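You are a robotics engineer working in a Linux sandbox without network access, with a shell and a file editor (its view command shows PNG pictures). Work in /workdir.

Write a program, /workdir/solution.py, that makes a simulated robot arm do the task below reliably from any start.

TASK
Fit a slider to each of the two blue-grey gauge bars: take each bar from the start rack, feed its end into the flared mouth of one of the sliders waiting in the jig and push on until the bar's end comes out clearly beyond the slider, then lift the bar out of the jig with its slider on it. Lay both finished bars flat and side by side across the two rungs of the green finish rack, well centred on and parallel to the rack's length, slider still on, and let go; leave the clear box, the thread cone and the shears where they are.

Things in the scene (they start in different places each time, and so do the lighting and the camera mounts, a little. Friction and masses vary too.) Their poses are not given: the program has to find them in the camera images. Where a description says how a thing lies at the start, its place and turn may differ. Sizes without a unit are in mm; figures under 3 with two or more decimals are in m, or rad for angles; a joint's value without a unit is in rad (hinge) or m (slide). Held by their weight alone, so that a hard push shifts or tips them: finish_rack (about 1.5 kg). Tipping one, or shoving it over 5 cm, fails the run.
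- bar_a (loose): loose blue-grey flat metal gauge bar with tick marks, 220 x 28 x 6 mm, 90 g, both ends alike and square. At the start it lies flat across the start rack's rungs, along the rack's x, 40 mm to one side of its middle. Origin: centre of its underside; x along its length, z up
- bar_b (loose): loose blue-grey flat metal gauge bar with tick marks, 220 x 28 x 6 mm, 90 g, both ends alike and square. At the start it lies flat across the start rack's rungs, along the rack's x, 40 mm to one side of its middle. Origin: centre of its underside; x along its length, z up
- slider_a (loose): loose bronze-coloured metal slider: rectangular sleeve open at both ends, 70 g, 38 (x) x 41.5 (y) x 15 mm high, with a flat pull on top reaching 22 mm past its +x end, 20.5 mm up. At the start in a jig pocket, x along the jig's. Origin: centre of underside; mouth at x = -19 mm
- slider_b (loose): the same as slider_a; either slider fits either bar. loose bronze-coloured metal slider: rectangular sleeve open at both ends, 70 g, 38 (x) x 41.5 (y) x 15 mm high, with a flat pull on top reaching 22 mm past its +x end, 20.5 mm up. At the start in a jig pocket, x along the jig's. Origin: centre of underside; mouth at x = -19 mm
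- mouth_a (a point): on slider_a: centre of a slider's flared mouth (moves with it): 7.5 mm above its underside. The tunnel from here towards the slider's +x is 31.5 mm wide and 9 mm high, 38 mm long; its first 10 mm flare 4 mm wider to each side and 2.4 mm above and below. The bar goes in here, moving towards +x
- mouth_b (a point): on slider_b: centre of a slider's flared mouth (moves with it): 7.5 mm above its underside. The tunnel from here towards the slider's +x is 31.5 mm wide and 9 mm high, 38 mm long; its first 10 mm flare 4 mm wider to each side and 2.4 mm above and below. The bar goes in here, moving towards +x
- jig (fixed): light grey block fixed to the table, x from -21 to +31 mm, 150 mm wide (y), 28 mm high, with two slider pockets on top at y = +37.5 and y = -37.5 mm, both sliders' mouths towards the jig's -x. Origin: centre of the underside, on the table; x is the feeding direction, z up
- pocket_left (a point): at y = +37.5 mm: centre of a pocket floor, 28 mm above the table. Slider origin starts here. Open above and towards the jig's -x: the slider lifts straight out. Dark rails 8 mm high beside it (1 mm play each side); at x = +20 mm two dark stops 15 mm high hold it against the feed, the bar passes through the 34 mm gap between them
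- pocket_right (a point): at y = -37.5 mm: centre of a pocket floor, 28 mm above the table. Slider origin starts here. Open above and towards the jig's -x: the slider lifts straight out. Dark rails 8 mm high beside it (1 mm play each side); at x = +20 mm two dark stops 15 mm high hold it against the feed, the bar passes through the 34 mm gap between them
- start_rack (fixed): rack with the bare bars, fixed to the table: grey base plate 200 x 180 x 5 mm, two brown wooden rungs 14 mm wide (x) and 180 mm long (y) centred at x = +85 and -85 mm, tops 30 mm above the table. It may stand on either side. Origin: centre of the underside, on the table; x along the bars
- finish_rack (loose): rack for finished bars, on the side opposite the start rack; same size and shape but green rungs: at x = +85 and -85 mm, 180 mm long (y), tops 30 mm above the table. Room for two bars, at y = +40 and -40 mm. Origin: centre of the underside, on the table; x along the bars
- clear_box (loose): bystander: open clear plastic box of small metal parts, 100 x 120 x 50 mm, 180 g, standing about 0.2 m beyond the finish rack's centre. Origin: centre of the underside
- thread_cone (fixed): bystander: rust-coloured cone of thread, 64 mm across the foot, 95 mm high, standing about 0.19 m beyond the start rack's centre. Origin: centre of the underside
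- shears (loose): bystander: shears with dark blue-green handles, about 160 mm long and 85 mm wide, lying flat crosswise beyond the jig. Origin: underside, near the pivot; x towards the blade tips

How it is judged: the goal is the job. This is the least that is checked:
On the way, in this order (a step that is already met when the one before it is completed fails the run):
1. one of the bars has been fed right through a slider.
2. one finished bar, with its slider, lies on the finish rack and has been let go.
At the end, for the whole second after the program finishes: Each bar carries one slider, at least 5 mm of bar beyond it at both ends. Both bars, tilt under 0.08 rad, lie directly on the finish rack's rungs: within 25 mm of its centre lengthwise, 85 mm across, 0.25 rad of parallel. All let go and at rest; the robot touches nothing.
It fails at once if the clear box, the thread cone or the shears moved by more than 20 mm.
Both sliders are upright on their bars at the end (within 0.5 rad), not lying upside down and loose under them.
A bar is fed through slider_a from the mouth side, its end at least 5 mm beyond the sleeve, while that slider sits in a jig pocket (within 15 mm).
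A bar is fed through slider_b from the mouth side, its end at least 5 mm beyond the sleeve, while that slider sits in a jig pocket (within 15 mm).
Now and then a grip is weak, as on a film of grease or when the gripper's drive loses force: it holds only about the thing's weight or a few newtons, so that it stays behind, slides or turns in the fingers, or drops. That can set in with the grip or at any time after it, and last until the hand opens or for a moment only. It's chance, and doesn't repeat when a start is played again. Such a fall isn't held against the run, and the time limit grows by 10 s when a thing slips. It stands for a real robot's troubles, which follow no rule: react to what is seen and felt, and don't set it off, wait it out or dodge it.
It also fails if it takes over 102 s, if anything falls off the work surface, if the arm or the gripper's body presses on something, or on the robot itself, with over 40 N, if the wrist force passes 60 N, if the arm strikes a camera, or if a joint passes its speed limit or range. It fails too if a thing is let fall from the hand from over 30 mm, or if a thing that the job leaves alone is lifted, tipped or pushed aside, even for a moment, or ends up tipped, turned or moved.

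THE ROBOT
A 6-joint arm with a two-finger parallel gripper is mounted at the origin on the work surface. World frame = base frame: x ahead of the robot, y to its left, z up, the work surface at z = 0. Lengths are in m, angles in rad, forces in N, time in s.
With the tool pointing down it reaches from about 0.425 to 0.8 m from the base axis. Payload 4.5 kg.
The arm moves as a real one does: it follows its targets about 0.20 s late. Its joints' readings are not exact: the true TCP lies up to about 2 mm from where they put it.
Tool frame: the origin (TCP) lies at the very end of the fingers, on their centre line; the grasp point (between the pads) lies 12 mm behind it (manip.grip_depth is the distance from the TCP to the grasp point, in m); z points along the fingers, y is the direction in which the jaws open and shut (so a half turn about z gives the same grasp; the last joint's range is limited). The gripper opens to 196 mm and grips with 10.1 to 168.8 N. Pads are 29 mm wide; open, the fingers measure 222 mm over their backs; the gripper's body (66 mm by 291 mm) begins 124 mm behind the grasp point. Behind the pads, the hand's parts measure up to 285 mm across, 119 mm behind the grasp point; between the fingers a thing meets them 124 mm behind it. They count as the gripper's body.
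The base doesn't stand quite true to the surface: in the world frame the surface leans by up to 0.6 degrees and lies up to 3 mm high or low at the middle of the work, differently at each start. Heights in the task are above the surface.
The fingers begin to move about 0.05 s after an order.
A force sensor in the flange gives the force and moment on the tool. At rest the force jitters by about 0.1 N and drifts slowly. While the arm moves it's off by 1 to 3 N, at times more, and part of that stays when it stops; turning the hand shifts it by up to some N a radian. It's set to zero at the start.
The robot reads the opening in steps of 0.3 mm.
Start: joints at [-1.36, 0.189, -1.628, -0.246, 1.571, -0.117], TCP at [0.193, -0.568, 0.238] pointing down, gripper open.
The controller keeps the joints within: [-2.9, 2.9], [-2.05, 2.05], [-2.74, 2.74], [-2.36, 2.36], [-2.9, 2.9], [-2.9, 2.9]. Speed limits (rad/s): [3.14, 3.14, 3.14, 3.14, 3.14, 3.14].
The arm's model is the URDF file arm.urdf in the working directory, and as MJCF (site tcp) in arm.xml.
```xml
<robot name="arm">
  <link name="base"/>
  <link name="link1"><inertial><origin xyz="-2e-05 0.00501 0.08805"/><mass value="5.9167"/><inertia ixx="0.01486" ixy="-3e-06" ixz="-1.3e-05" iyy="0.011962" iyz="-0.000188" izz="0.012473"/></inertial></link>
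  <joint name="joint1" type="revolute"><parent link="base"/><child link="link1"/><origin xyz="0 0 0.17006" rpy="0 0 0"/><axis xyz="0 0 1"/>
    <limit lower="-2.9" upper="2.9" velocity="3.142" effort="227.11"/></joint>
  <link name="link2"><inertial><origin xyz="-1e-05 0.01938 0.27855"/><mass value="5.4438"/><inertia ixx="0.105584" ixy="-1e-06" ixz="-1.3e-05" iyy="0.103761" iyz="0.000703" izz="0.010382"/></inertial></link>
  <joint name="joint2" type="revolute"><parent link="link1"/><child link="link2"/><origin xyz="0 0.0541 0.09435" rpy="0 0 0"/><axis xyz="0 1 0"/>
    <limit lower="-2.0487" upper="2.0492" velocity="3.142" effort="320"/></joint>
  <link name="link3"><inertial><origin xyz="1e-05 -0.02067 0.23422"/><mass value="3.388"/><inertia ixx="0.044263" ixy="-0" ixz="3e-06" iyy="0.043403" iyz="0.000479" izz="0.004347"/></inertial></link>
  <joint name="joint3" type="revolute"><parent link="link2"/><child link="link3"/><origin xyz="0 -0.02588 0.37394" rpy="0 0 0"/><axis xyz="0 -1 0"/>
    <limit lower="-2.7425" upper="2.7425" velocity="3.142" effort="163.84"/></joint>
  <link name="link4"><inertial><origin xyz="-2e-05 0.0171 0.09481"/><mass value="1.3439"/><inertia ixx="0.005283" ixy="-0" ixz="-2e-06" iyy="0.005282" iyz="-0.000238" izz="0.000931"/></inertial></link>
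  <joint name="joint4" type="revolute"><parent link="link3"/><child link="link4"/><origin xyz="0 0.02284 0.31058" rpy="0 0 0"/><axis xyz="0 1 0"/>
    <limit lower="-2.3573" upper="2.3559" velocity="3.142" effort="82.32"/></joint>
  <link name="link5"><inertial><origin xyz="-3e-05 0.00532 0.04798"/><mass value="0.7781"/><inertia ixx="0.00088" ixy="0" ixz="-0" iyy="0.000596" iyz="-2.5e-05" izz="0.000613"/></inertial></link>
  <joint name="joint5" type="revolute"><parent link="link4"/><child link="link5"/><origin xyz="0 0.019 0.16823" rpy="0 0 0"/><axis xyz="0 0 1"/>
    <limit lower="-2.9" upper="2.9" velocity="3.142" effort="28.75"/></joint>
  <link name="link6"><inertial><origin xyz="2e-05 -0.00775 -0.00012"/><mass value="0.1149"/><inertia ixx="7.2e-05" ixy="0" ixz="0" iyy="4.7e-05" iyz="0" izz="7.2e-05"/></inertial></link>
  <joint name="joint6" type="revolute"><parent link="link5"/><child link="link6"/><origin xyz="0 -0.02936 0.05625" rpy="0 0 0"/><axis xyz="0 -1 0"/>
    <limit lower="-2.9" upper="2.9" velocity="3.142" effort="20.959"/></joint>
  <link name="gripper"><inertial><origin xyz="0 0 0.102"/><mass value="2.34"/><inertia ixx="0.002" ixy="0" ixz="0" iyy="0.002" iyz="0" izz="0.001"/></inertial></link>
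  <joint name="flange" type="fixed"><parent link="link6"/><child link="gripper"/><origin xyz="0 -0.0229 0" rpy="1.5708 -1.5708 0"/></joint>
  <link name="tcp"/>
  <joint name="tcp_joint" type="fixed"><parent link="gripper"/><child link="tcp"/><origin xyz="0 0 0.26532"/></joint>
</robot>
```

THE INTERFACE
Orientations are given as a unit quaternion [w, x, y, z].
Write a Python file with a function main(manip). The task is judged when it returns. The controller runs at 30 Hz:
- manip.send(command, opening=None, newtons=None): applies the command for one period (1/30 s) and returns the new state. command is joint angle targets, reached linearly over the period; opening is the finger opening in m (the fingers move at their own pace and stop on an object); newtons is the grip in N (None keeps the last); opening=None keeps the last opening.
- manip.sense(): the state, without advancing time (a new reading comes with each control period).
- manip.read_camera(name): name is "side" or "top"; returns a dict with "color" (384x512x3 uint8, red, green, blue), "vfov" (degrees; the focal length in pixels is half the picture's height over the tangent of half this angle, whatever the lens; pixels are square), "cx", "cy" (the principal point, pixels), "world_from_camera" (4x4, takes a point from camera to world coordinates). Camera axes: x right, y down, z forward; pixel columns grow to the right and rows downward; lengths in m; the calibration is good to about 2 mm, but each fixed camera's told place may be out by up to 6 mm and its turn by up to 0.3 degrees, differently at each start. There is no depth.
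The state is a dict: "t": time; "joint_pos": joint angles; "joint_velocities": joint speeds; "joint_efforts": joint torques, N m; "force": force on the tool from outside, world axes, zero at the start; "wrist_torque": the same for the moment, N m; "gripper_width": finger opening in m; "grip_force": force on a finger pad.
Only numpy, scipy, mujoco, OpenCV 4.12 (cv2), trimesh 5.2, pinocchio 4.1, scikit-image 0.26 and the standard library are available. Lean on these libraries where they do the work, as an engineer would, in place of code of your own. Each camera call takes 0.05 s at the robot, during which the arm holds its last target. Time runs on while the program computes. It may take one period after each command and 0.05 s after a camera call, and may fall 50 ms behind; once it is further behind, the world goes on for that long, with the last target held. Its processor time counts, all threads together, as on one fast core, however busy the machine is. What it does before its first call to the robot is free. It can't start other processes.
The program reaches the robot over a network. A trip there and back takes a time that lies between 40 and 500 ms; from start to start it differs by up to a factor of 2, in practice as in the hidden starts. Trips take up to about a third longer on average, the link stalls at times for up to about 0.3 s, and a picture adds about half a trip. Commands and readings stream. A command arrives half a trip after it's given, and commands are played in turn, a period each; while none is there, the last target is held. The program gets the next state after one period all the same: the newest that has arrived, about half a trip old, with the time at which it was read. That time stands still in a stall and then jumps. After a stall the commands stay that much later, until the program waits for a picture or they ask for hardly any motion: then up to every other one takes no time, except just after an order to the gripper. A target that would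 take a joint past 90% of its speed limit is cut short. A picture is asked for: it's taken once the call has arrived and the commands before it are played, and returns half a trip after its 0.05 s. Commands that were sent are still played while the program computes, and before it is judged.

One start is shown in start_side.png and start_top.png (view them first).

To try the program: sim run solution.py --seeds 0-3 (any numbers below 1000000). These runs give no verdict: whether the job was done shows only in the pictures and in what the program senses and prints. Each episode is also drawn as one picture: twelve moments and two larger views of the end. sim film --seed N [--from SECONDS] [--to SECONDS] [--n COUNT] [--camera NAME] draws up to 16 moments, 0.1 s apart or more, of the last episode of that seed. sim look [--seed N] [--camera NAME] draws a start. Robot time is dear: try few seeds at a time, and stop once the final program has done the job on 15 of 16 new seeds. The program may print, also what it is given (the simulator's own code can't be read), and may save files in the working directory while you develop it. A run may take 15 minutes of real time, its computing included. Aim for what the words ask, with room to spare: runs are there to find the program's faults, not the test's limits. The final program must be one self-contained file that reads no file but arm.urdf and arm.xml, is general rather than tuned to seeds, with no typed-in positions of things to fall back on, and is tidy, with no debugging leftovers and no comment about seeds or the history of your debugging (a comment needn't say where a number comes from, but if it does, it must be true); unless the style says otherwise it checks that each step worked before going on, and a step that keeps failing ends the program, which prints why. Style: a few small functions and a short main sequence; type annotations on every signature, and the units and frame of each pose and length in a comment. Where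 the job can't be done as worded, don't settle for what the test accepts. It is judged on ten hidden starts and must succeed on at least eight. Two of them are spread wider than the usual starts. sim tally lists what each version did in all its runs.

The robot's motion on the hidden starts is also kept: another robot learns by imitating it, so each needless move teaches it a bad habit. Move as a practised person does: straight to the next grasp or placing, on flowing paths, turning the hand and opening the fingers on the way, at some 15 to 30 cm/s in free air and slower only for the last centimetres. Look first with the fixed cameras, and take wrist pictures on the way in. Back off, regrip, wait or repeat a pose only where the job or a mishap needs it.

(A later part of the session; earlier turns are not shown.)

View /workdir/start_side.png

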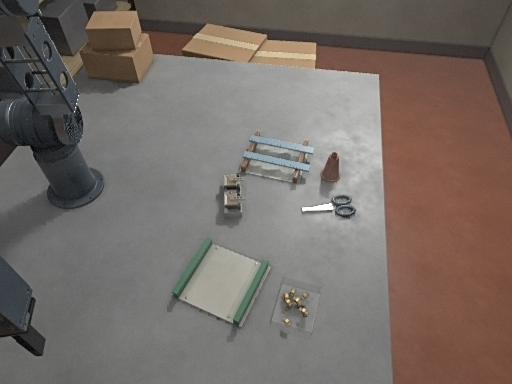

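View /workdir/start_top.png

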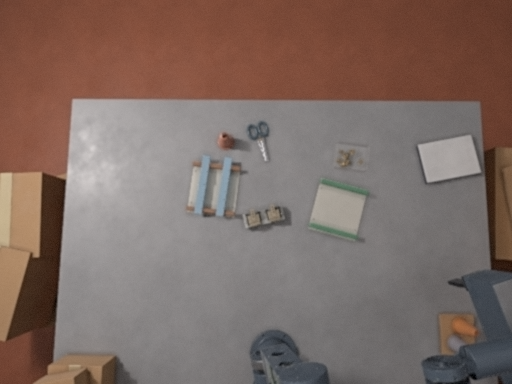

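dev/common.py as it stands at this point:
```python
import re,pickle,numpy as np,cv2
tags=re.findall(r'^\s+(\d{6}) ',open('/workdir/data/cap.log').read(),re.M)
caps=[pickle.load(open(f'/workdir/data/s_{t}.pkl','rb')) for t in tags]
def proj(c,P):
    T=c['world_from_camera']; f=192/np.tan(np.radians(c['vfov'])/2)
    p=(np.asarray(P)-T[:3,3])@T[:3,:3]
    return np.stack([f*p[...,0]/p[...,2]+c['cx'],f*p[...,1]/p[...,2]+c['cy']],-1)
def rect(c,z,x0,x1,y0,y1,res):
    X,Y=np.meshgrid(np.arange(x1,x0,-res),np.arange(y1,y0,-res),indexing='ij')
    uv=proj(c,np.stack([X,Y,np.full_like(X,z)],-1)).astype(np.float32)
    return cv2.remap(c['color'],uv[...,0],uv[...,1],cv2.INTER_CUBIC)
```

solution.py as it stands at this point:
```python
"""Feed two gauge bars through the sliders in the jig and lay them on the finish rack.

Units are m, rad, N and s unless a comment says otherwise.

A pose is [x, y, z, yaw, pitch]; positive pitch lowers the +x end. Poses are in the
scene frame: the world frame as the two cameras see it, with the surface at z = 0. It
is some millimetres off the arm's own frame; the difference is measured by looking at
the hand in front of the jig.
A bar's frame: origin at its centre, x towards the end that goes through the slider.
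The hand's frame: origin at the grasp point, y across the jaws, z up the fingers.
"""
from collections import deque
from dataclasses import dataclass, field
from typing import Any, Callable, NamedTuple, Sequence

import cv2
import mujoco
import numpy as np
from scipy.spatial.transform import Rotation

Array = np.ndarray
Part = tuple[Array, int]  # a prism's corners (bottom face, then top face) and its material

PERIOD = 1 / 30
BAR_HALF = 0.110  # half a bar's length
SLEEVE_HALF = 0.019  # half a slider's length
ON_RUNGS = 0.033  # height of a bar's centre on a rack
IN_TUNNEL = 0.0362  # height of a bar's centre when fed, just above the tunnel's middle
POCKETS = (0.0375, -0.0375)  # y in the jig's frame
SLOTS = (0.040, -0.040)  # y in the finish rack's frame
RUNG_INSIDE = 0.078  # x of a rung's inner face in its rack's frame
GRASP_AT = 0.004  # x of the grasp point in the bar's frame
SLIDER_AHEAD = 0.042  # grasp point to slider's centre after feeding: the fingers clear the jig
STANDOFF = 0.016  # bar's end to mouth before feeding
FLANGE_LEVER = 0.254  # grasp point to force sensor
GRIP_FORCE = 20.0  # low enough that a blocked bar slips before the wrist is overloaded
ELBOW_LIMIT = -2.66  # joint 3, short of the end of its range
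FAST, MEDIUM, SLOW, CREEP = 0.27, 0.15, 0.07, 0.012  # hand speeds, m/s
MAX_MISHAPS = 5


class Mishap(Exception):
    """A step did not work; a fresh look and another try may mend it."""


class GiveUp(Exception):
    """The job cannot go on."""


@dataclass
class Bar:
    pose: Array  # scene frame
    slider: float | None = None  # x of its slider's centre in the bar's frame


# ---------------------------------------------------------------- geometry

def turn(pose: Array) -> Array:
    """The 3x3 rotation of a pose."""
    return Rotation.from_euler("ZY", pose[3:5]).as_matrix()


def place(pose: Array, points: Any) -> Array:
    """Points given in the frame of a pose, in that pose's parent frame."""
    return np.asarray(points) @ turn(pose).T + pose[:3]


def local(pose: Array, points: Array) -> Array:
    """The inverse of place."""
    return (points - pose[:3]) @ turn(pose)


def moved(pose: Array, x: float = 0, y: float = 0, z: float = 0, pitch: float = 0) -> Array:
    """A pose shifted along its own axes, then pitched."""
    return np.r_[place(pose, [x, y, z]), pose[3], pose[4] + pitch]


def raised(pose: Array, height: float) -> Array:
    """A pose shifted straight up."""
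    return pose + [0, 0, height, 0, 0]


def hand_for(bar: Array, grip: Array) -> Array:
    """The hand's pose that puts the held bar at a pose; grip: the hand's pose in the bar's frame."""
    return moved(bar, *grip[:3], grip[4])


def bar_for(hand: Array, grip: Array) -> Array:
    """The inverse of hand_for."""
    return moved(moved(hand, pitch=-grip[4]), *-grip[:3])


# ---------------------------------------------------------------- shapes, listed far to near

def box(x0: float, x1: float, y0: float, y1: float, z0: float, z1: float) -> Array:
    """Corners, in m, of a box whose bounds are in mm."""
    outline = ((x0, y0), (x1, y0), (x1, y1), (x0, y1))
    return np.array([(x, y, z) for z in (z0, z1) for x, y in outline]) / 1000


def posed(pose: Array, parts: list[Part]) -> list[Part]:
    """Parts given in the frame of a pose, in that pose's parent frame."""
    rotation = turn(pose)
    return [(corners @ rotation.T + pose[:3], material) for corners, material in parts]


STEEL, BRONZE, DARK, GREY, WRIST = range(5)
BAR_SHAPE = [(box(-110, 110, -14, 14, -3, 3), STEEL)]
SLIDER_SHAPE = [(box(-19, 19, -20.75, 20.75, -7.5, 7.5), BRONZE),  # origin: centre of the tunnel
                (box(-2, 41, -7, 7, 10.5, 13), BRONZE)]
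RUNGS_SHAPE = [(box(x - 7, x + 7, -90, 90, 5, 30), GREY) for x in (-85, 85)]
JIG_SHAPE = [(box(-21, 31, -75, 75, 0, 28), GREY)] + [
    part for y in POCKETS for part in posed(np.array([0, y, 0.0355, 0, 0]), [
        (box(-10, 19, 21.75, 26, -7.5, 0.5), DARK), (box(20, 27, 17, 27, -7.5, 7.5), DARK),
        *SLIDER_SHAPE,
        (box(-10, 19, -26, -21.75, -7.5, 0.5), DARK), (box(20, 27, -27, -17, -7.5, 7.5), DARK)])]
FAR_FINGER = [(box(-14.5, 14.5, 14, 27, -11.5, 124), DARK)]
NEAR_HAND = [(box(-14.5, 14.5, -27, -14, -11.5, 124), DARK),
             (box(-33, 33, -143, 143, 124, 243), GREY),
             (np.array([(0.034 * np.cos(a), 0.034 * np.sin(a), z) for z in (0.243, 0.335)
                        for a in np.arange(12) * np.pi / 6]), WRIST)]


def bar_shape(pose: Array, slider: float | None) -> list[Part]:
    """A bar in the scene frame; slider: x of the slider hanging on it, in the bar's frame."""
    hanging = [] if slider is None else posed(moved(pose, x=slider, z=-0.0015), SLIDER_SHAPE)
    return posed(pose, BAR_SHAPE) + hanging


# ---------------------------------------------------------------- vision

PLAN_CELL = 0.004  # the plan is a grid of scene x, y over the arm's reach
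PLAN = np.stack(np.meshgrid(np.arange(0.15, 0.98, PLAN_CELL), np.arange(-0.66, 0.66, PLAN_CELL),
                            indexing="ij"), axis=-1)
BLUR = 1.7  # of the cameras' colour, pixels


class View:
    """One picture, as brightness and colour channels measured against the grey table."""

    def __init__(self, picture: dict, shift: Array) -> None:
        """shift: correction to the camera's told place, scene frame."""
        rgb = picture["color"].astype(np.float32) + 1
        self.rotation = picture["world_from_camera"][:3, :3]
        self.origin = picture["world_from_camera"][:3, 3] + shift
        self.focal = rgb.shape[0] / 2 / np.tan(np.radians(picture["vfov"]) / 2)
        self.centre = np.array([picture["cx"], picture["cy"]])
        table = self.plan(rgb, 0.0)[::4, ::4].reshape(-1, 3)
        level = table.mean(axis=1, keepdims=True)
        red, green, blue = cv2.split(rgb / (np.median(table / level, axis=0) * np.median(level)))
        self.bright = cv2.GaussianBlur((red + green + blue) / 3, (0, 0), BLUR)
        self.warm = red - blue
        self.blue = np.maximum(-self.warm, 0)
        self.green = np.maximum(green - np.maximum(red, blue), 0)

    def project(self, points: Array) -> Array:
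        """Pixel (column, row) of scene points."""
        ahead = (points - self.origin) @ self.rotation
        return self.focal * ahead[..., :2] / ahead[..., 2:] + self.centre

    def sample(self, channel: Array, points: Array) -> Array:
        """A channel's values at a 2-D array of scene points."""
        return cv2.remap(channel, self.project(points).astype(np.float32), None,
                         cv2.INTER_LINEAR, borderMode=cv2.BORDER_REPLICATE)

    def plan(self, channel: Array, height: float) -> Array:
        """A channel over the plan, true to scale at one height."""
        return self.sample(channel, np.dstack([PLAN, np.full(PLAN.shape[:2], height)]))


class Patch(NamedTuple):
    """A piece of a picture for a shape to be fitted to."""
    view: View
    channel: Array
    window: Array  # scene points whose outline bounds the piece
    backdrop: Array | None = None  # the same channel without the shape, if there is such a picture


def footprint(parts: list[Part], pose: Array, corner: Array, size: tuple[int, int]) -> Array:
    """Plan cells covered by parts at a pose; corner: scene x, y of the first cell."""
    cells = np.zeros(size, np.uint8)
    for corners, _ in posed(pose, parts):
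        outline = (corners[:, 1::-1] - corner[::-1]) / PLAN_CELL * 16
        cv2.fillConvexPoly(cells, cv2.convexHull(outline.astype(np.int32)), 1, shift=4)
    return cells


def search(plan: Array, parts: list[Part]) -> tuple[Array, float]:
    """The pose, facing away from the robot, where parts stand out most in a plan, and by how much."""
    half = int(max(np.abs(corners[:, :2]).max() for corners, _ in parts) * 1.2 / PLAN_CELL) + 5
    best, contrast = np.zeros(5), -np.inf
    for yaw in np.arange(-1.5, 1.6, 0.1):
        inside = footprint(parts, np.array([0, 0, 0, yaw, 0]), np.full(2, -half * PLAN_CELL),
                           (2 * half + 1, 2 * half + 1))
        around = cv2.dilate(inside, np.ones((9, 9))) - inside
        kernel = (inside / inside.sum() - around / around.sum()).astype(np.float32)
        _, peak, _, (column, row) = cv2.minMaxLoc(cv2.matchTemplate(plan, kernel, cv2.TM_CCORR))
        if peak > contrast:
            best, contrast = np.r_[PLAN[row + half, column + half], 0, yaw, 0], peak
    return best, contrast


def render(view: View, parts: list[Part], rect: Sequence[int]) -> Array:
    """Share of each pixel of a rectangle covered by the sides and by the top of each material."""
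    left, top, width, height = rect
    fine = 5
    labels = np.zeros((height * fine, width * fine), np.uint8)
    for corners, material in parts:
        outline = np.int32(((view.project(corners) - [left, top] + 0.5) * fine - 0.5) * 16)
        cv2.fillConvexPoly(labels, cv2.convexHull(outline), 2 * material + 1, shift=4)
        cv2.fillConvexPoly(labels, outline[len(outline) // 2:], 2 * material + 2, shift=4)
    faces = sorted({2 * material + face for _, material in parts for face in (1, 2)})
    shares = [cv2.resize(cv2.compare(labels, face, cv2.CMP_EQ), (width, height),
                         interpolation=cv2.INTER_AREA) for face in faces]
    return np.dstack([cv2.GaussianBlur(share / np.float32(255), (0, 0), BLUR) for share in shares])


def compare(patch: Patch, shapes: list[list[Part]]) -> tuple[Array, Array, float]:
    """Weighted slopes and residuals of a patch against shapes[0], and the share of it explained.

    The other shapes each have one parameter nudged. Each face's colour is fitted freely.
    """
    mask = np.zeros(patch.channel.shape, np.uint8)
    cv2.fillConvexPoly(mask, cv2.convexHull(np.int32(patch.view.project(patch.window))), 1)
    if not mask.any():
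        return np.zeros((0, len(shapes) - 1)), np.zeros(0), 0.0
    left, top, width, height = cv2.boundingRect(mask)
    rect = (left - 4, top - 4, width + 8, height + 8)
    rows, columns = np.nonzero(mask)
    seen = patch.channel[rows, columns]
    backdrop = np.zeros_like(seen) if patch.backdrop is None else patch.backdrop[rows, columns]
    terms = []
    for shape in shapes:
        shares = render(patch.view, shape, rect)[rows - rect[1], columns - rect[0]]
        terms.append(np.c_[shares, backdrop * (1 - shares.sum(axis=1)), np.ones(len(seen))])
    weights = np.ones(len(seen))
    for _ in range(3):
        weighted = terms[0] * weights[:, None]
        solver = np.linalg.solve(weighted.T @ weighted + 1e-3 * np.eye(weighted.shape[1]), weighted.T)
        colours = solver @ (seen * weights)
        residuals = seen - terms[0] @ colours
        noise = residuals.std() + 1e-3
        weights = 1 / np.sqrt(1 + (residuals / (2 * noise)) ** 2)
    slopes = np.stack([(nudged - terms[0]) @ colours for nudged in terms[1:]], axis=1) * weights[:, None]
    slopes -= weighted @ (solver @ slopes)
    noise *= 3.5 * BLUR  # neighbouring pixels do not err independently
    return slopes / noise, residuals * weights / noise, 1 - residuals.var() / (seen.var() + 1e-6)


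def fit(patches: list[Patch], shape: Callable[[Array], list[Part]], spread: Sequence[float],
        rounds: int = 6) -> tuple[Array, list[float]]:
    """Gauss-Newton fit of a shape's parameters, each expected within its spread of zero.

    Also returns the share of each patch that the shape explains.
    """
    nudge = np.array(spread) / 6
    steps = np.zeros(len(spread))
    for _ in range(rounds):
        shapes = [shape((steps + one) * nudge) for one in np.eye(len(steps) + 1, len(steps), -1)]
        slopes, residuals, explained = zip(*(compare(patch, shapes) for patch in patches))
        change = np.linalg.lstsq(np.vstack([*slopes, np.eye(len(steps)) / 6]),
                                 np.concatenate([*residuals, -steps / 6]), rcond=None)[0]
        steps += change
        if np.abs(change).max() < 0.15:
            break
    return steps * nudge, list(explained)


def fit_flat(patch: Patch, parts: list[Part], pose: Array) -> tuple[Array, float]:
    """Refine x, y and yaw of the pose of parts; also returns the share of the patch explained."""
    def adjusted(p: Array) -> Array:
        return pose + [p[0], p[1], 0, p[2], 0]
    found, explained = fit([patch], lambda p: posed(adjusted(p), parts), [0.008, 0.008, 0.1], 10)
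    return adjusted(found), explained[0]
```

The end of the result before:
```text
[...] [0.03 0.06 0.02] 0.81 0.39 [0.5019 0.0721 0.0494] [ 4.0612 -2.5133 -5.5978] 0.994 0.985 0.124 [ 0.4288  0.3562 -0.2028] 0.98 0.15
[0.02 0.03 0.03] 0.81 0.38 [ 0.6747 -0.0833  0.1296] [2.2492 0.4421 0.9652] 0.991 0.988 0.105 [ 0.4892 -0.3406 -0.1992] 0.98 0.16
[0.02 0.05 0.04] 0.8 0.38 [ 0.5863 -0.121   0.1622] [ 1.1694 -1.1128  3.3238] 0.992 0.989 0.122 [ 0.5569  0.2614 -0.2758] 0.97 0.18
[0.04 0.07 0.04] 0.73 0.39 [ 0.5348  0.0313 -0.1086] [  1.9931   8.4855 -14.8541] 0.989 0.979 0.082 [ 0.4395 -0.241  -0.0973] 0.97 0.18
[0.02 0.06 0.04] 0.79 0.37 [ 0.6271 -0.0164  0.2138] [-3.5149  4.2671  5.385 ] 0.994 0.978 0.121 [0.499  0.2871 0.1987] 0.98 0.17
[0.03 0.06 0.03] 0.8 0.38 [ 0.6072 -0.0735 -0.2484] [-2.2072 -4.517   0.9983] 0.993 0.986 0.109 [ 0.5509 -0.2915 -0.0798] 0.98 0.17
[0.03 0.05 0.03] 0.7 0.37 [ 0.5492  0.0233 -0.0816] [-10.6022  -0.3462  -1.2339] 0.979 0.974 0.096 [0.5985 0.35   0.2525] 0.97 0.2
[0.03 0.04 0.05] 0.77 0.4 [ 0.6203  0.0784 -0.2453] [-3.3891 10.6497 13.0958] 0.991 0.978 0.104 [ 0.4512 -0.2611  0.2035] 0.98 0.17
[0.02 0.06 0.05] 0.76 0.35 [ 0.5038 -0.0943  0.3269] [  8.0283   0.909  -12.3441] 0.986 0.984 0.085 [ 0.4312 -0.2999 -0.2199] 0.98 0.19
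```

```bash
cd /workdir; python - <<'E'
s=open('solution.py').read()
s=s.replace('''ELBOW_LIMIT = -2.66  # joint 3, short of the end of its range
''','''JAWS_OPEN = 0.062  # clears a bar without reaching its neighbour
NEAREST_REACH = 0.385  # from the base axis with the hand upright; nearer, the elbow folds too far
''').replace("from dataclasses import dataclass, field","from dataclasses import dataclass")
s+='''

def find_jig(top: View, side: View) -> tuple[Array, Array]:
    """The jig's pose as the top camera sees it and as the side camera does."""
    hue = top.plan(top.warm / top.bright, 0.043)
    bronze = np.interp(hue, [0.08, 0.17, 0.27, 0.40], [0, 1, 1, 0]).astype(np.float32)
    pose, _ = search(bronze, [part for part in JIG_SHAPE if part[1] == BRONZE])
    poses = []
    for view in (top, side):
        window = place(pose, box(-40, 60, -88, 88, 28, 48))
        pose, explained = fit_flat(Patch(view, view.warm, window), JIG_SHAPE, pose)
        if explained < 0.7:
            raise GiveUp("the jig with its two sliders is not to be seen")
        poses.append(pose)
    return poses[0], poses[1]


def find_rack(top: View) -> Array:
    """The finish rack's pose."""
    pose, _ = search(top.plan(top.green, 0.03), RUNGS_SHAPE)
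    window = place(pose, box(-110, 110, -110, 110, 30, 30))
    pose, explained = fit_flat(Patch(top, top.green, window), RUNGS_SHAPE, pose)
    if explained < 0.5:
        raise GiveUp("the finish rack is not to be seen")
    return pose


def trace_bar(top: View, pose: Array) -> Bar | None:
    """A bar's ends and slider, from the colours along a rough pose."""
    along = np.arange(-220, 221) / 1000
    strip = np.stack(np.meshgrid(along, [-0.006, 0, 0.006], 0.003), axis=-1)[:, :, 0]
    warm = top.sample(top.warm, place(pose, strip)).mean(axis=0)
    level = np.percentile(warm[110:330], 20)
    if level > -0.1:
        return None
    runs = np.flatnonzero(np.diff(np.r_[0, warm < 0.4 * level, 0])).reshape(-1, 2)
    start, end = max(runs, key=lambda run: min(run[1], 330) - max(run[0], 110))  # mm along the strip
    if end - start > 204:
        return Bar(moved(pose, x=(along[start] + along[end - 1]) / 2))

    def slider_likeness(beyond: Array) -> float:
        return beyond[5:30].sum() - 2 * np.minimum(beyond[40:80], 0).sum()
    way = 1 if slider_likeness(warm[end:]) > slider_likeness(warm[:start][::-1]) else -1
    tail = along[start] if way > 0 else along[end - 1]
    return Bar(moved(pose, x=tail + way * BAR_HALF), way * ((end - start) / 1000 - BAR_HALF + SLEEVE_HALF))


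def measure_bar(views: list[View], pose: Array) -> Bar | None:
    """The bar near a rough pose. views: top, then side if its height and pitch are to be found."""
    bar = trace_bar(views[0], pose)
    if bar is None:
        return None
    window = place(bar.pose, box(-130, 130, -30, 30, -10, 10))

    def adjusted(p: Array) -> Array:
        return bar.pose + ([p[0], p[1], p[3], p[2], p[4]] if len(views) > 1 else [p[0], p[1], 0, p[2], 0])
    found, explained = fit([Patch(view, view.blue, window) for view in views],
                           lambda p: bar_shape(adjusted(p), bar.slider),
                           [0.008, 0.008, 0.08] + [0.015, 0.15] * (len(views) - 1), 10)
    return Bar(adjusted(found), bar.slider) if explained[0] > 0.6 else None


def find_bars(views: list[View], height: float) -> list[Bar]:
    """Both bars, sought at about a height; views as for measure_bar."""
    blue = views[0].plan(views[0].blue, height)
    bars = []
    for _ in range(2):
        pose, _ = search(blue, BAR_SHAPE)
        bar = measure_bar(views, raised(pose, height))
        if bar is None:
            raise GiveUp("a bar is not to be seen")
        bars.append(bar)
        blue[footprint([(box(-125, 125, -22, 22, 0, 0), STEEL)], bar.pose, PLAN[0, 0], blue.shape) > 0] = 0
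    return bars


class Scene:
    """What is known of the things on the table; poses in the scene frame."""

    def __init__(self, manip: Any) -> None:
        """Look with both cameras, and shift them until they agree on where the jig stands."""
        self.manip = manip
        self.shifts = {"top": np.zeros(3), "side": np.zeros(3)}
        self.first = {name: self.look(name) for name in self.shifts}
        seen = find_jig(self.first["top"], self.first["side"])
        self.jig = np.mean(seen, axis=0)
        for name, pose in zip(self.shifts, seen):
            self.shifts[name] = (self.jig - pose)[:3]
            self.first[name].origin += self.shifts[name]
        self.rack = find_rack(self.first["top"])
        self.bars = find_bars([self.first["top"]], ON_RUNGS)
        self.pockets = sorted((moved(self.jig, y=y, z=IN_TUNNEL) for y in POCKETS),
                              key=lambda pocket: distance(pocket, self.rack))  # those still filled

    def look(self, name: str) -> View:
        return View(self.manip.read_camera(name), self.shifts[name])

    def survey(self) -> None:
        """Find the bars again, wherever they lie, and see which pockets still hold a slider."""
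        top = self.look("top")
        self.bars = find_bars([top, self.look("side")], 0.02)
        self.rack = find_rack(top)
        spots = box(-10, 10, -10, 10, 7, 7)[None]
        self.pockets = [pocket for pocket in (moved(self.jig, y=y, z=IN_TUNNEL) for y in POCKETS)
                        if top.sample(top.warm / top.bright, place(pocket, spots)).mean() > 0.11]
        self.pockets.sort(key=lambda pocket: distance(pocket, self.rack))

    def is_finished(self, bar: Bar) -> bool:
        """Whether a bar lies squarely on the finish rack, its slider between the rungs."""
        if bar.slider is None:
            return False
        tail, slider, tip = local(self.rack, place(bar.pose, np.outer([-BAR_HALF, bar.slider, BAR_HALF], [1, 0, 0])))
        return bool(abs(tail[0] + tip[0]) / 2 < 0.016 and max(abs(tail[1]), abs(tip[1])) < 0.07
                    and abs(tip[1] - tail[1]) < 0.025 and abs(tip[2] - tail[2]) < 0.012
                    and abs(slider[0]) + SLEEVE_HALF < RUNG_INSIDE - 0.002)

    def unfinished(self) -> list[Bar]:
        """The bars still to be worked on: one with a slider first, else the one nearer the jig."""
        return sorted((bar for bar in self.bars if not self.is_finished(bar)),
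                      key=lambda bar: (bar.slider is None, distance(bar.pose, self.jig)))

    def free_slot(self, bar: Bar) -> Array:
        """The pose for a bar on the finish rack: clear of the other bar, else far from the jig."""
        other = next(each for each in self.bars if each is not bar)
        return max((moved(self.rack, y=y, z=ON_RUNGS) for y in SLOTS),
                   key=lambda slot: (min(distance(slot, other.pose), 0.1), distance(slot, self.jig)))


def see_held_bar(scene: Scene, hand: Array, grip: Array) -> tuple[Array, Array]:
    """Where the hand really is, and its grip, from both cameras' view of it with a bare bar."""
    top, side = scene.look("top"), scene.look("side")
    expected = bar_for(hand, grip)

    def adjusted(p: Array) -> tuple[Array, Array]:
        new_grip = grip + [p[3], 0, p[4], 0, -p[5]]
        return hand_for(expected + [p[0], p[1], p[2], 0, p[5]], new_grip), new_grip

    def shape(p: Array) -> list[Part]:
        new_hand, new_grip = adjusted(p)
        return posed(new_hand, FAR_FINGER) + bar_shape(bar_for(new_hand, new_grip), None) + posed(new_hand, NEAR_HAND)
    front = place(expected, box(15, 135, -30, 30, -3, 3))
    body = place(hand, np.vstack([box(-48, 48, -160, 160, 110, 150), box(-30, 30, -40, 40, -25, 0)]))
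    found, explained = fit([Patch(side, side.warm, front, scene.first["side"].warm),
                            Patch(side, side.bright, body, scene.first["side"].bright),
                            Patch(top, top.warm, front, scene.first["top"].warm)],
                           shape, [0.007, 0.005, 0.002, 0.007, 0.004, 0.025], 10)
    print("held", found * 1000, np.round(explained, 3))  #DEV
    if min(explained[:2]) < 0.8 or abs(found[3]) > 0.02 or abs(found[4]) > 0.008 or abs(found[5]) > 0.06:
        raise Mishap("the bar has shifted in the fingers")
    return adjusted(found)


def see_slider(scene: Scene, hand: Array, grip: Array, slider: float) -> float:
    """The slider's x on the held bar, expected near a given x; the bar must not have slipped."""
    side = scene.look("side")
    expected = bar_for(hand, grip)

    def shape(p: Array) -> list[Part]:
        return (posed(hand, FAR_FINGER) + bar_shape(moved(expected, x=p[0], pitch=p[1]), slider + p[2] - p[0])
                + posed(hand, NEAR_HAND))
    window = place(expected, box(15, 130, -26, 26, -12, 12))
    found, explained = fit([Patch(side, side.warm, window)], shape, [0.008, 0.08, 0.006], 8)
    print("loaded", found * 1000, np.round(explained, 3))  #DEV
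    if explained[0] < 0.8 or abs(found[0]) > 0.008 or abs(found[1]) > 0.05:
        raise Mishap("the bar has not come up level with its slider on")
    return slider + found[2] - found[0]


# ---------------------------------------------------------------- motion

def trajectory(start: Array, legs: Sequence[tuple[Array, float]]) -> Array:
    """One pose per period through (pose, speed) legs, corners rounded; long legs arc round the base."""
    poses = [start]
    for goal, speed in legs:
        here = poses[-1]
        here_xy, goal_xy = complex(*here[:2]), complex(*goal[:2])
        arc = distance(here, goal) > 0.15
        span = abs(np.log(goal_xy / here_xy)) * (abs(here_xy) + abs(goal_xy)) / 2 if arc else distance(here, goal)
        seconds = max(np.hypot(span, goal[2] - here[2]) / speed, np.abs(goal - here)[3:].max() / 1.0)
        share = np.linspace(0, 1, int(seconds / PERIOD) + 2)[1:]
        leg = here + np.outer(share, goal - here)
        if arc:
            xy = here_xy * (goal_xy / here_xy) ** share
            leg[:, 0], leg[:, 1] = xy.real, xy.imag
        poses.extend(leg)
    window = np.hanning(15)[1:-1]
    padded = np.pad(poses, ((len(window) - 2, len(window) - 1), (0, 0)), mode="edge")
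    return np.stack([np.convolve(column, window / window.sum(), "valid") for column in padded.T], axis=1)


class Arm:
    """Streams hand poses (scene frame) to the robot and watches the grip and the wrist force."""

    FINGERS_DOWN = np.diag([1.0, -1.0, -1.0])  # tool axes in the hand's frame

    def __init__(self, manip: Any) -> None:
        self.manip = manip
        self.model = mujoco.MjModel.from_xml_path("arm.xml")
        self.data = mujoco.MjData(self.model)
        self.state = manip.sense()
        self.joints = np.array(self.state["joint_pos"])
        self.offset = np.zeros(3)  # a point in the scene frame minus the same point in the arm's
        self.target = self.measured()
        self.forces = deque([self.state["force"]], maxlen=30)
        self.holding = False

    def forward(self, joints: Array) -> tuple[Array, Array]:
        """TCP position (arm's frame) and the hand's rotation."""
        self.data.qpos[:] = joints
        mujoco.mj_kinematics(self.model, self.data)
        mujoco.mj_comPos(self.model, self.data)
        return self.data.site_xpos[0].copy(), self.data.site_xmat[0].reshape(3, 3) @ self.FINGERS_DOWN

    def measured(self) -> Array:
        """The hand's pose by the newest joint readings."""
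        tcp, rotation = self.forward(self.manip.sense()["joint_pos"])
        return np.r_[tcp + rotation[:, 2] * self.manip.grip_depth + self.offset,
                     Rotation.from_matrix(rotation).as_euler("ZYX")[:2]]

    def recalibrate(self, error: Array) -> None:
        """Take in that the hand was seen this far (x, y, z) from where its joints put it."""
        self.offset = self.offset + error
        self.target = self.target + np.r_[error, 0, 0]

    def step(self, pose: Array, opening: float | None = None) -> None:
        """Command a hand pose for one period."""
        wanted = turn(pose)
        goal = pose[:3] - self.offset - wanted[:, 2] * self.manip.grip_depth
        joints, jacobian = self.joints, np.zeros((6, 6))
        for _ in range(3):
            tcp, rotation = self.forward(joints)
            mujoco.mj_jacSite(self.model, self.data, jacobian[:3], jacobian[3:], 0)
            error = np.r_[goal - tcp, Rotation.from_matrix(wanted @ rotation.T).as_rotvec()]
            joints = joints + np.linalg.solve(jacobian, error)
        if np.any(np.abs(joints) > self.model.jnt_range[:, 1] - 0.02) or np.abs(joints - self.joints).max() > 0.09:
            raise GiveUp("a pose is out of the arm's reach")
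        self.joints, self.target = joints, pose
        self.state = self.manip.send(joints, opening, None if opening is None else GRIP_FORCE)
        self.forces.append(self.state["force"])
        if self.holding and self.state["gripper_width"] < 0.022:
            self.holding = False
            raise Mishap("the bar has slipped out of the fingers")

    def contact(self) -> Array:
        """How far the wrist force (world axes) has just risen above its level over the last second."""
        return self.forces[-1] - np.median(self.forces, axis=0)

    def glide(self, *legs: tuple[Array, float], opening: float | None = None) -> None:
        """Move through (pose, speed) legs in one flowing motion."""
        for index, pose in enumerate(trajectory(self.target, legs)):
            self.step(pose, opening if index == 0 else None)

    def wait(self, done: Callable[[], bool], seconds: float = 1.5) -> bool:
        """Hold the target until a condition is met; false if the time runs out."""
        for _ in range(int(seconds / PERIOD)):
            if done():
                return True
            self.step(self.target)
        return done()

    def settle(self, within: float) -> None:
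        """Let the lagging arm come within a distance of its target."""
        self.wait(lambda: np.linalg.norm((self.measured() - self.target)[:3]) < within)

    def touch_down(self, lowest: float) -> bool:
        """Creep down until the hand or its bar meets something; false if it gets to a height first."""
        read_at = None
        while self.contact()[2] < 3.5:
            if self.target[2] <= lowest:
                if not self.wait(lambda: self.contact()[2] >= 3.5, 0.3):
                    return False
                break
            link_alive, read_at = self.state["t"] != read_at, self.state["t"]
            self.step(raised(self.target, -CREEP * PERIOD * link_alive))
        self.step(raised(self.target, self.measured()[2] - self.target[2]))
        return True

    def close(self) -> None:
        self.step(self.target, 0.0)
        self.wait(lambda: self.state["gripper_width"] < 0.0295)
        self.wait(lambda: self.state["grip_force"] > GRIP_FORCE / 2, 0.2)
        if not 0.026 < self.state["gripper_width"] < 0.030:
            raise Mishap("the fingers have not closed on a bar")
        self.holding = True

    def open(self) -> None:
        self.holding = False
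        self.step(self.target, JAWS_OPEN)
        if not self.wait(lambda: self.state["gripper_width"] > 0.034):
            raise GiveUp("the gripper does not open")


# ---------------------------------------------------------------- steps

def at_height(pose: Array, height: float) -> Array:
    return raised(pose, height - pose[2])


def before_mouth(pocket: Array, gap: float) -> Array:
    """The pose of a bar whose end is a gap short of the mouth of the slider in a pocket."""
    return moved(pocket, x=-SLEEVE_HALF - gap - BAR_HALF)


def plan_grip(bar: Bar, poses: list[Array]) -> Array:
    """The hand's pose in a bar's frame, leaning just enough to reach the bar at each of the poses."""
    along = GRASP_AT if bar.slider is None else np.sign(bar.slider) * min(GRASP_AT, abs(bar.slider) - 0.046)
    lean = 0.0
    for pose in poses:
        x, y, _ = place(pose, [along, 0, 0])
        outward = max(np.cos(pose[3] - np.arctan2(y, x)), 0.5)
        lean = max(lean, (NEAREST_REACH - np.hypot(x, y)) / (0.33 * outward) - pose[4])
    return np.array([along, 0, 0, 0, lean])


def reach(arm: Arm, bar: Bar, grip: Array) -> Array:
    """Bring the open fingers round a bar; returns the grip, corrected if the table stops them short."""
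    hand = hand_for(bar.pose, grip)
    lift = [(at_height(arm.target, 0.095), FAST)] if arm.target[2] < 0.09 else []
    on_rack = abs(bar.pose[2] - ON_RUNGS) < 0.006 and abs(bar.pose[4]) < 0.05
    stop = hand if on_rack else at_height(hand, max(hand[2], 0.012) + 0.016)
    arm.glide(*lift, (at_height(hand, 0.10), FAST), (raised(stop, 0.018), MEDIUM), (stop, SLOW), opening=JAWS_OPEN)
    if not on_rack and arm.touch_down(hand[2]):
        arm.glide((raised(arm.target, 0.001), SLOW))
    return grip + np.r_[local(bar.pose, arm.target[:3]) - grip[:3], 0, 0]


def confirm_laid(scene: Scene) -> None:
    """Check in the top picture that each bar laid on the finish rack lies there properly."""
    for bar in filter(scene.is_finished, scene.bars):
        seen = measure_bar([scene.look("top")], bar.pose)
        print("laid", seen and (local(scene.rack, seen.pose[:3]), seen.slider))  #DEV
        if seen is None or not scene.is_finished(seen):
            raise Mishap("the finished bar does not lie properly on the rack")


def present(arm: Arm, scene: Scene, pocket: Array, grip: Array) -> Array:
    """Carry a bare bar to just before a slider's mouth and look at it there; returns the grip as seen."""
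    hand = hand_for(before_mouth(pocket, STANDOFF), grip)
    arm.glide((at_height(arm.target, 0.105), MEDIUM), (at_height(hand, 0.095), FAST),
              (raised(hand, 0.012), MEDIUM), (hand, SLOW))
    arm.settle(0.0015)
    try:
        seen, grip = see_held_bar(scene, arm.target, grip)
    except Mishap:
        arm.glide((moved(at_height(hand, 0.024), x=-0.004), SLOW))
        arm.touch_down(0.004)
        raise
    arm.recalibrate((seen - arm.target)[:3])
    return grip


def push_through(arm: Arm, pocket: Array, grip: Array) -> bool:
    """Feed the held bar through the slider, yielding to side forces; false if it is blocked."""
    legs = [(before_mouth(pocket, 0.004), 0.05), (before_mouth(pocket, -0.012), 0.03),
            (moved(pocket, x=-grip[0] - SLIDER_AHEAD), 0.08)]
    through = local(pocket, place(bar_for(arm.target, grip), [BAR_HALF, 0, 0]))[0]
    if through > -SLEEVE_HALF:
        legs = [(moved(pocket, x=through - BAR_HALF), 0.03), (legs[-1][0], 0.04)]
    rest_force, rest_moment = arm.state["force"], arm.state["wrist_torque"]
    give = np.zeros(3)  # sideways and upward yield, jig's axes
    for pose in trajectory(arm.target, [(hand_for(bar, grip), speed) for bar, speed in legs]):
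        force = (arm.state["force"] - rest_force) @ turn(pocket)
        sideways = (arm.state["wrist_torque"] - rest_moment) @ turn(pocket)[:, 0] / FLANGE_LEVER
        if force[0] < -7:
            print("blocked", force, sideways, local(pocket, arm.measured()[:3]))  #DEV
            return False
        give += np.array([0, np.sign(sideways) * (abs(sideways) > 1.2), force[2] > 2.5]) * 0.003 * PERIOD
        arm.step(pose + np.r_[turn(pocket) @ give, 0, 0])
    print("give", give * 1000)  #DEV
    return True


def feed(arm: Arm, scene: Scene, pocket: Array, grip: Array) -> Array:
    """Push the bar through the slider, backing out to look again if blocked; returns the grip."""
    for _ in range(3):
        if push_through(arm, pocket, grip):
            return grip
        arm.step(arm.measured())
        arm.glide((hand_for(before_mouth(pocket, STANDOFF), grip), SLOW))
        grip = look_at_grip(arm, scene, grip)
    raise GiveUp("the bar keeps jamming in the slider")


def lift_out(arm: Arm, scene: Scene, grip: Array) -> float:
    """Begin to lift a fed bar and see that it comes up with its slider; returns the slider's x on it."""
    fed = arm.target
    arm.glide((raised(fed, 0.014), SLOW))
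    arm.settle(0.002)
    try:
        return see_slider(scene, raised(arm.target, -0.0005), grip, grip[0] + SLIDER_AHEAD)
    except Mishap:
        arm.glide((fed, SLOW))
        arm.settle(0.001)
        raise


def lay(arm: Arm, scene: Scene, bar: Bar, grip: Array) -> None:
    """Carry a bar with its slider to the finish rack, set it down across the rungs and let go."""
    slot = scene.free_slot(bar)
    way = np.sign(bar.slider)
    set_back = max(abs(bar.slider) - 0.050, 0)  # keeps the slider clear of the rung
    bar.pose = moved(slot, x=-way * set_back)
    hand = hand_for(bar.pose, grip)
    arm.glide((at_height(arm.target, 0.082), MEDIUM), (at_height(hand, 0.075), FAST),
              (raised(hand, 0.015), MEDIUM), (raised(hand, 0.005), 0.04))
    if not arm.touch_down(hand[2] - 0.009):
        raise Mishap("the bar has not met the finish rack's rungs")
    print("touch", (arm.target[2] - hand[2]) * 1000)  #DEV
    if set_back > 0.010:  # let the rung push the slider back along the bar
        landed = arm.target
        arm.glide((raised(landed, 0.002), SLOW))
        pushed, centred = (landed + moved(slot, x=way * x) - bar.pose for x in (0.005, -0.003))
        arm.glide((raised(pushed, 0.002), 0.03))
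        arm.glide((raised(centred, 0.002), 0.03), (centred, CREEP))
        bar.pose, bar.slider = moved(slot, x=-way * 0.003), way * 0.054
    arm.open()


def finish_bar(arm: Arm, scene: Scene, bar: Bar) -> None:
    """Take one bar from wherever it lies, fit its slider if need be, and lay it on the finish rack."""
    threaded = [] if bar.slider is None else [
        pocket for pocket in scene.pockets if distance(pocket, moved(bar.pose, x=bar.slider)) < 0.025]
    if bar.slider is None and not scene.pockets:
        raise GiveUp("a slider has fallen off its bar, and none is left in the jig")
    pocket = threaded[0] if threaded else scene.pockets[0] if bar.slider is None else None
    visits = [bar.pose] + ([before_mouth(pocket, STANDOFF)] if bar.slider is None else [])
    grip = reach(arm, bar, plan_grip(bar, visits))
    confirm_laid(scene)
    arm.settle(0.003)
    arm.close()
    if bar.slider is None:
        grip = present(arm, scene, pocket, grip)
    if pocket is not None:
        grip = feed(arm, scene, pocket, grip)
        bar.slider = lift_out(arm, scene, grip)
        scene.pockets = [other for other in scene.pockets if other is not pocket]
    lay(arm, scene, bar, grip)


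def stand_clear(arm: Arm) -> None:
    """Let go, rise and swing to the nearer side, out of both cameras' view of the work."""
    arm.open()
    bearing = np.copysign(1.15, arm.target[1])
    aside = np.array([0.52 * np.cos(bearing), 0.52 * np.sin(bearing), 0.2, bearing / 2, 0])
    arm.glide((at_height(arm.target, max(arm.target[2], 0.11)), MEDIUM), (aside, FAST))


def do_job(arm: Arm, scene: Scene) -> None:
    """Work until a look at the table shows both bars finished."""
    for _ in range(MAX_MISHAPS + 1):
        try:
            for bar in scene.unfinished():
                finish_bar(arm, scene, bar)
        except Mishap as mishap:
            print(f"{arm.state['t']:.1f} s: {mishap}")
        stand_clear(arm)
        scene.survey()
        print("survey", [(b.pose, local(scene.rack, b.pose[:3]), b.slider) for b in scene.bars], len(scene.pockets))  #DEV
        if not scene.unfinished():
            return
    raise GiveUp("too many mishaps")


def main(manip: Any) -> None:
    np.set_printoptions(precision=4, suppress=True, linewidth=200)  #DEV
    try:
        do_job(Arm(manip), Scene(manip))
        print("Both bars lie on the finish rack with their sliders on.")
    except GiveUp as reason:
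        print(f"Stopped: {reason}.")
'''
s=s.replace('''def hand_for(bar''','''def at_height(pose: Array, height: float) -> Array:
    """A pose shifted straight up or down to a height."""
    return raised(pose, height - pose[2])


def distance(a: Array, b: Array) -> float:
    """Horizontal distance between two poses."""
    return float(np.linalg.norm((a - b)[:2]))


def hand_for(bar''',1).replace('''def at_height(pose: Array, height: float) -> Array:
    return raised(pose, height - pose[2])


''','')
s=s.replace('''def present(arm: Arm, scene: Scene, pocket: Array, grip: Array) -> Array:
    """Carry a bare bar to just before a slider's mouth and look at it there; returns the grip as seen."""
    hand = hand_for(before_mouth(pocket, STANDOFF), grip)
    arm.glide((at_height(arm.target, 0.105), MEDIUM), (at_height(hand, 0.095), FAST),
              (raised(hand, 0.012), MEDIUM), (hand, SLOW))
    arm.settle(0.0015)
    try:
        seen, grip = see_held_bar(scene, arm.target, grip)
    except Mishap:
        arm.glide((moved(at_height(hand, 0.024), x=-0.004), SLOW))
        arm.touch_down(0.004)
        raise
    arm.recalibrate((seen - arm.target)[:3])
    return grip
''','''def look_at_grip(arm: Arm, scene: Scene, grip: Array) -> Array:
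    """Measure hand and bar before the mouth; returns the grip. A bar that has slipped is set down."""
    arm.settle(0.0015)
    try:
        seen, grip = see_held_bar(scene, arm.target, grip)
    except Mishap:
        arm.glide((at_height(arm.target, 0.024), SLOW))
        arm.touch_down(0.004)
        raise
    arm.recalibrate((seen - arm.target)[:3])
    return grip


def present(arm: Arm, scene: Scene, pocket: Array, grip: Array) -> Array:
    """Carry a bare bar to just before a slider's mouth; returns the grip as seen there."""
    hand = hand_for(before_mouth(pocket, STANDOFF), grip)
    arm.glide((at_height(arm.target, 0.105), MEDIUM), (at_height(hand, 0.095), FAST),
              (raised(hand, 0.012), MEDIUM), (hand, SLOW))
    return look_at_grip(arm, scene, grip)
''')
open('solution.py','w').write(s)
E
cat > dev/t2.py <<'E'
import sys,time,pickle; sys.path.insert(0,'/workdir')
import os; os.chdir('/workdir')
from solution import *
import solution
sys.path.insert(0,'/workdir/dev')
from common import caps
np.set_printoptions(precision=4,suppress=True,linewidth=200)
class M:
    grip_depth=.0115
    def read_camera(s,n): return s.c[n]
    def sense(s): return s.st
m=M()
for c in caps:
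    m.c=c; t=time.time(); sc=Scene(m); t1=time.time(); b=sc.bars; sc.survey()
    print(round(t1-t,2),round(time.time()-t1,2),len(sc.pockets),[(x.pose,x.slider) for x in b],[(y.pose-x.pose)*1e3 for x,y in zip(sorted(b,key=lambda b:b.pose[1]),sorted(sc.bars,key=lambda b:b.pose[1]))])
log,pics=pickle.load(open('data/r_412780.pkl','rb'))
m.c={p[0]:p[3] for p in pics[:2]}; sc=Scene(m)
m.c={p[0]:p[3] for p in pics[4:6]}; m.st=pics[5][2]; arm=Arm(m); h=arm.measured(); t=time.time()
H,g=see_held_bar(sc,h,np.array([0,0,0,0,h[4]])); print(h,H,g,time.time()-t)
arm.recalibrate((H-h)[:3]); m.c={p[0]:p[3] for p in pics[6:8]}; m.st=pics[7][2]
print(local(sc.pockets[0],arm.measured()[:3]),see_slider(sc,arm.measured(),g,g[0]+.036))
E
OMP_NUM_THREADS=1 python dev/t2.py
```

```text
0.37 0.32 2 [(array([ 0.4455,  0.3414,  0.033 , -0.3211,  0.    ]), None), (array([ 0.4565,  0.4239,  0.033 , -0.2774,  0.    ]), None)] [array([-0.887 , -0.4487,  3.7864, -0.8664,  4.0386]), array([-0.6111,  0.0179,  0.9363,  0.1607, -1.4879])]
0.28 0.24 2 [(array([ 0.5772, -0.4093,  0.033 ,  0.2878,  0.    ]), None), (array([ 0.5665, -0.33  ,  0.033 ,  0.2511,  0.    ]), None)] [array([ 0.0109, -1.6863, -4.8695, -4.3007, 11.3096]), array([-0.8167, -1.3288, -3.7342, -1.7991,  7.3588])]
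0.28 0.32 2 [(array([ 0.5037,  0.4102,  0.033 , -0.2136,  0.    ]), None), (array([ 0.4844,  0.3324,  0.033 , -0.2551,  0.    ]), None)] [array([-0.633 , -0.0223,  0.7626,  1.2032, -1.9741]), array([-0.9068, -0.0355,  0.7699, -1.0668, -3.6529])]
0.21 0.24 2 [(array([ 0.4819, -0.427 ,  0.033 ,  0.0164,  0.    ]), None), (array([ 0.4764, -0.3477,  0.033 ,  0.0322,  0.    ]), None)] [array([ 0.0919,  0.7888,  1.8081,  1.6372, -5.0501]), array([-0.3608,  0.2778,  0.8056,  1.8766, -6.3669])]
0.22 0.29 2 [(array([ 0.5538,  0.3316,  0.033 , -0.2289,  0.    ]), None), (array([ 0.5367,  0.2505,  0.033 , -0.2433,  0.    ]), None)] [array([-1.0359,  0.0492,  1.1339,  1.7058,  0.0999]), array([-0.513 , -0.2966,  1.5303,  1.6084,  2.4217])]
0.3 0.26 2 [(array([ 0.5988, -0.2872,  0.033 , -0.1338,  0.    ]), None), (array([ 0.5745, -0.3641,  0.033 , -0.1274,  0.    ]), None)] [array([ 1.8009, -3.0379, -9.8184,  2.6023,  3.0482]), array([-0.2124, -1.8891, -7.5019,  2.0504,  3.4086])]
0.25 0.22 2 [(array([ 0.5207,  0.301 ,  0.033 , -0.0954,  0.    ]), None), (array([ 0.4953,  0.2228,  0.033 , -0.0708,  0.    ]), None)] [array([ 1.436 , -0.1288,  1.9689, -1.8539, -7.3702]), array([ 2.1353, -0.1503,  1.2641,  3.1349, 20.2285])]
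0.23 0.25 2 [(array([ 0.4675, -0.1963,  0.033 , -0.1318,  0.    ]), None), (array([ 0.4632, -0.2754,  0.033 , -0.1843,  0.    ]), None)] [array([ 0.0751, -1.8414, -8.6196,  5.2845,  8.9444]), array([-0.2243, -1.3122, -7.7393,  0.4817,  5.537 ])]
0.22 0.21 2 [(array([0.4476, 0.3247, 0.033 , 0.194 , 0.    ]), None), (array([0.423 , 0.4022, 0.033 , 0.1474, 0.    ]), None)] [array([ -0.218 ,   0.5379,  -3.2596,  -1.3989, -10.0724]), array([-0.2206,  1.077 , -4.1633,  5.6412, 19.3528])]
0.26 0.22 2 [(array([ 0.4605, -0.144 ,  0.033 ,  0.1546,  0.    ]), None), (array([ 0.4707, -0.2254,  0.033 ,  0.1547,  0.    ]), None)] [array([ 0.945 , -0.5302, -3.0008, -0.3354,  6.8158]), array([ 0.4624, -0.4857, -2.7769,  1.8905,  5.9179])]
0.23 0.22 2 [(array([ 0.56  ,  0.3682,  0.033 , -0.2331,  0.    ]), None), (array([ 0.5427,  0.2873,  0.033 , -0.2296,  0.    ]), None)] [array([-0.2624,  0.1379, -0.1275,  5.1945, 20.8048]), array([ 0.2527,  0.0232, -0.2633,  8.6308, 33.0384])]
0.25 0.2 2 [(array([ 0.4747,  0.2413,  0.033 , -0.2726,  0.    ]), None), (array([ 0.4596,  0.1662,  0.033 , -0.256 ,  0.    ]), None)] [array([-0.3936,  0.0586, -0.3044, -2.3274, -8.8199]), array([-0.7687,  0.1899, -0.53  , -2.0296, -1.5788])]
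held [ 1.6261  1.9632  1.1436  4.3002  2.3802 -0.3016] [0.99  0.777 0.995]
Traceback (most recent call last):
  File "/workdir/dev/t2.py", line 19, in <module>
    H,g=see_held_bar(sc,h,np.array([0,0,0,0,h[4]])); print(h,H,g,time.time()-t)
        ~~~~~~~~~~~~^^^^^^^^^^^^^^^^^^^^^^^^^^^^^^^
  File "/workdir/solution.py", line 434, in see_held_bar
    raise Mishap("the bar has shifted in the fingers")
solution.Mishap: the bar has shifted in the fingers
```

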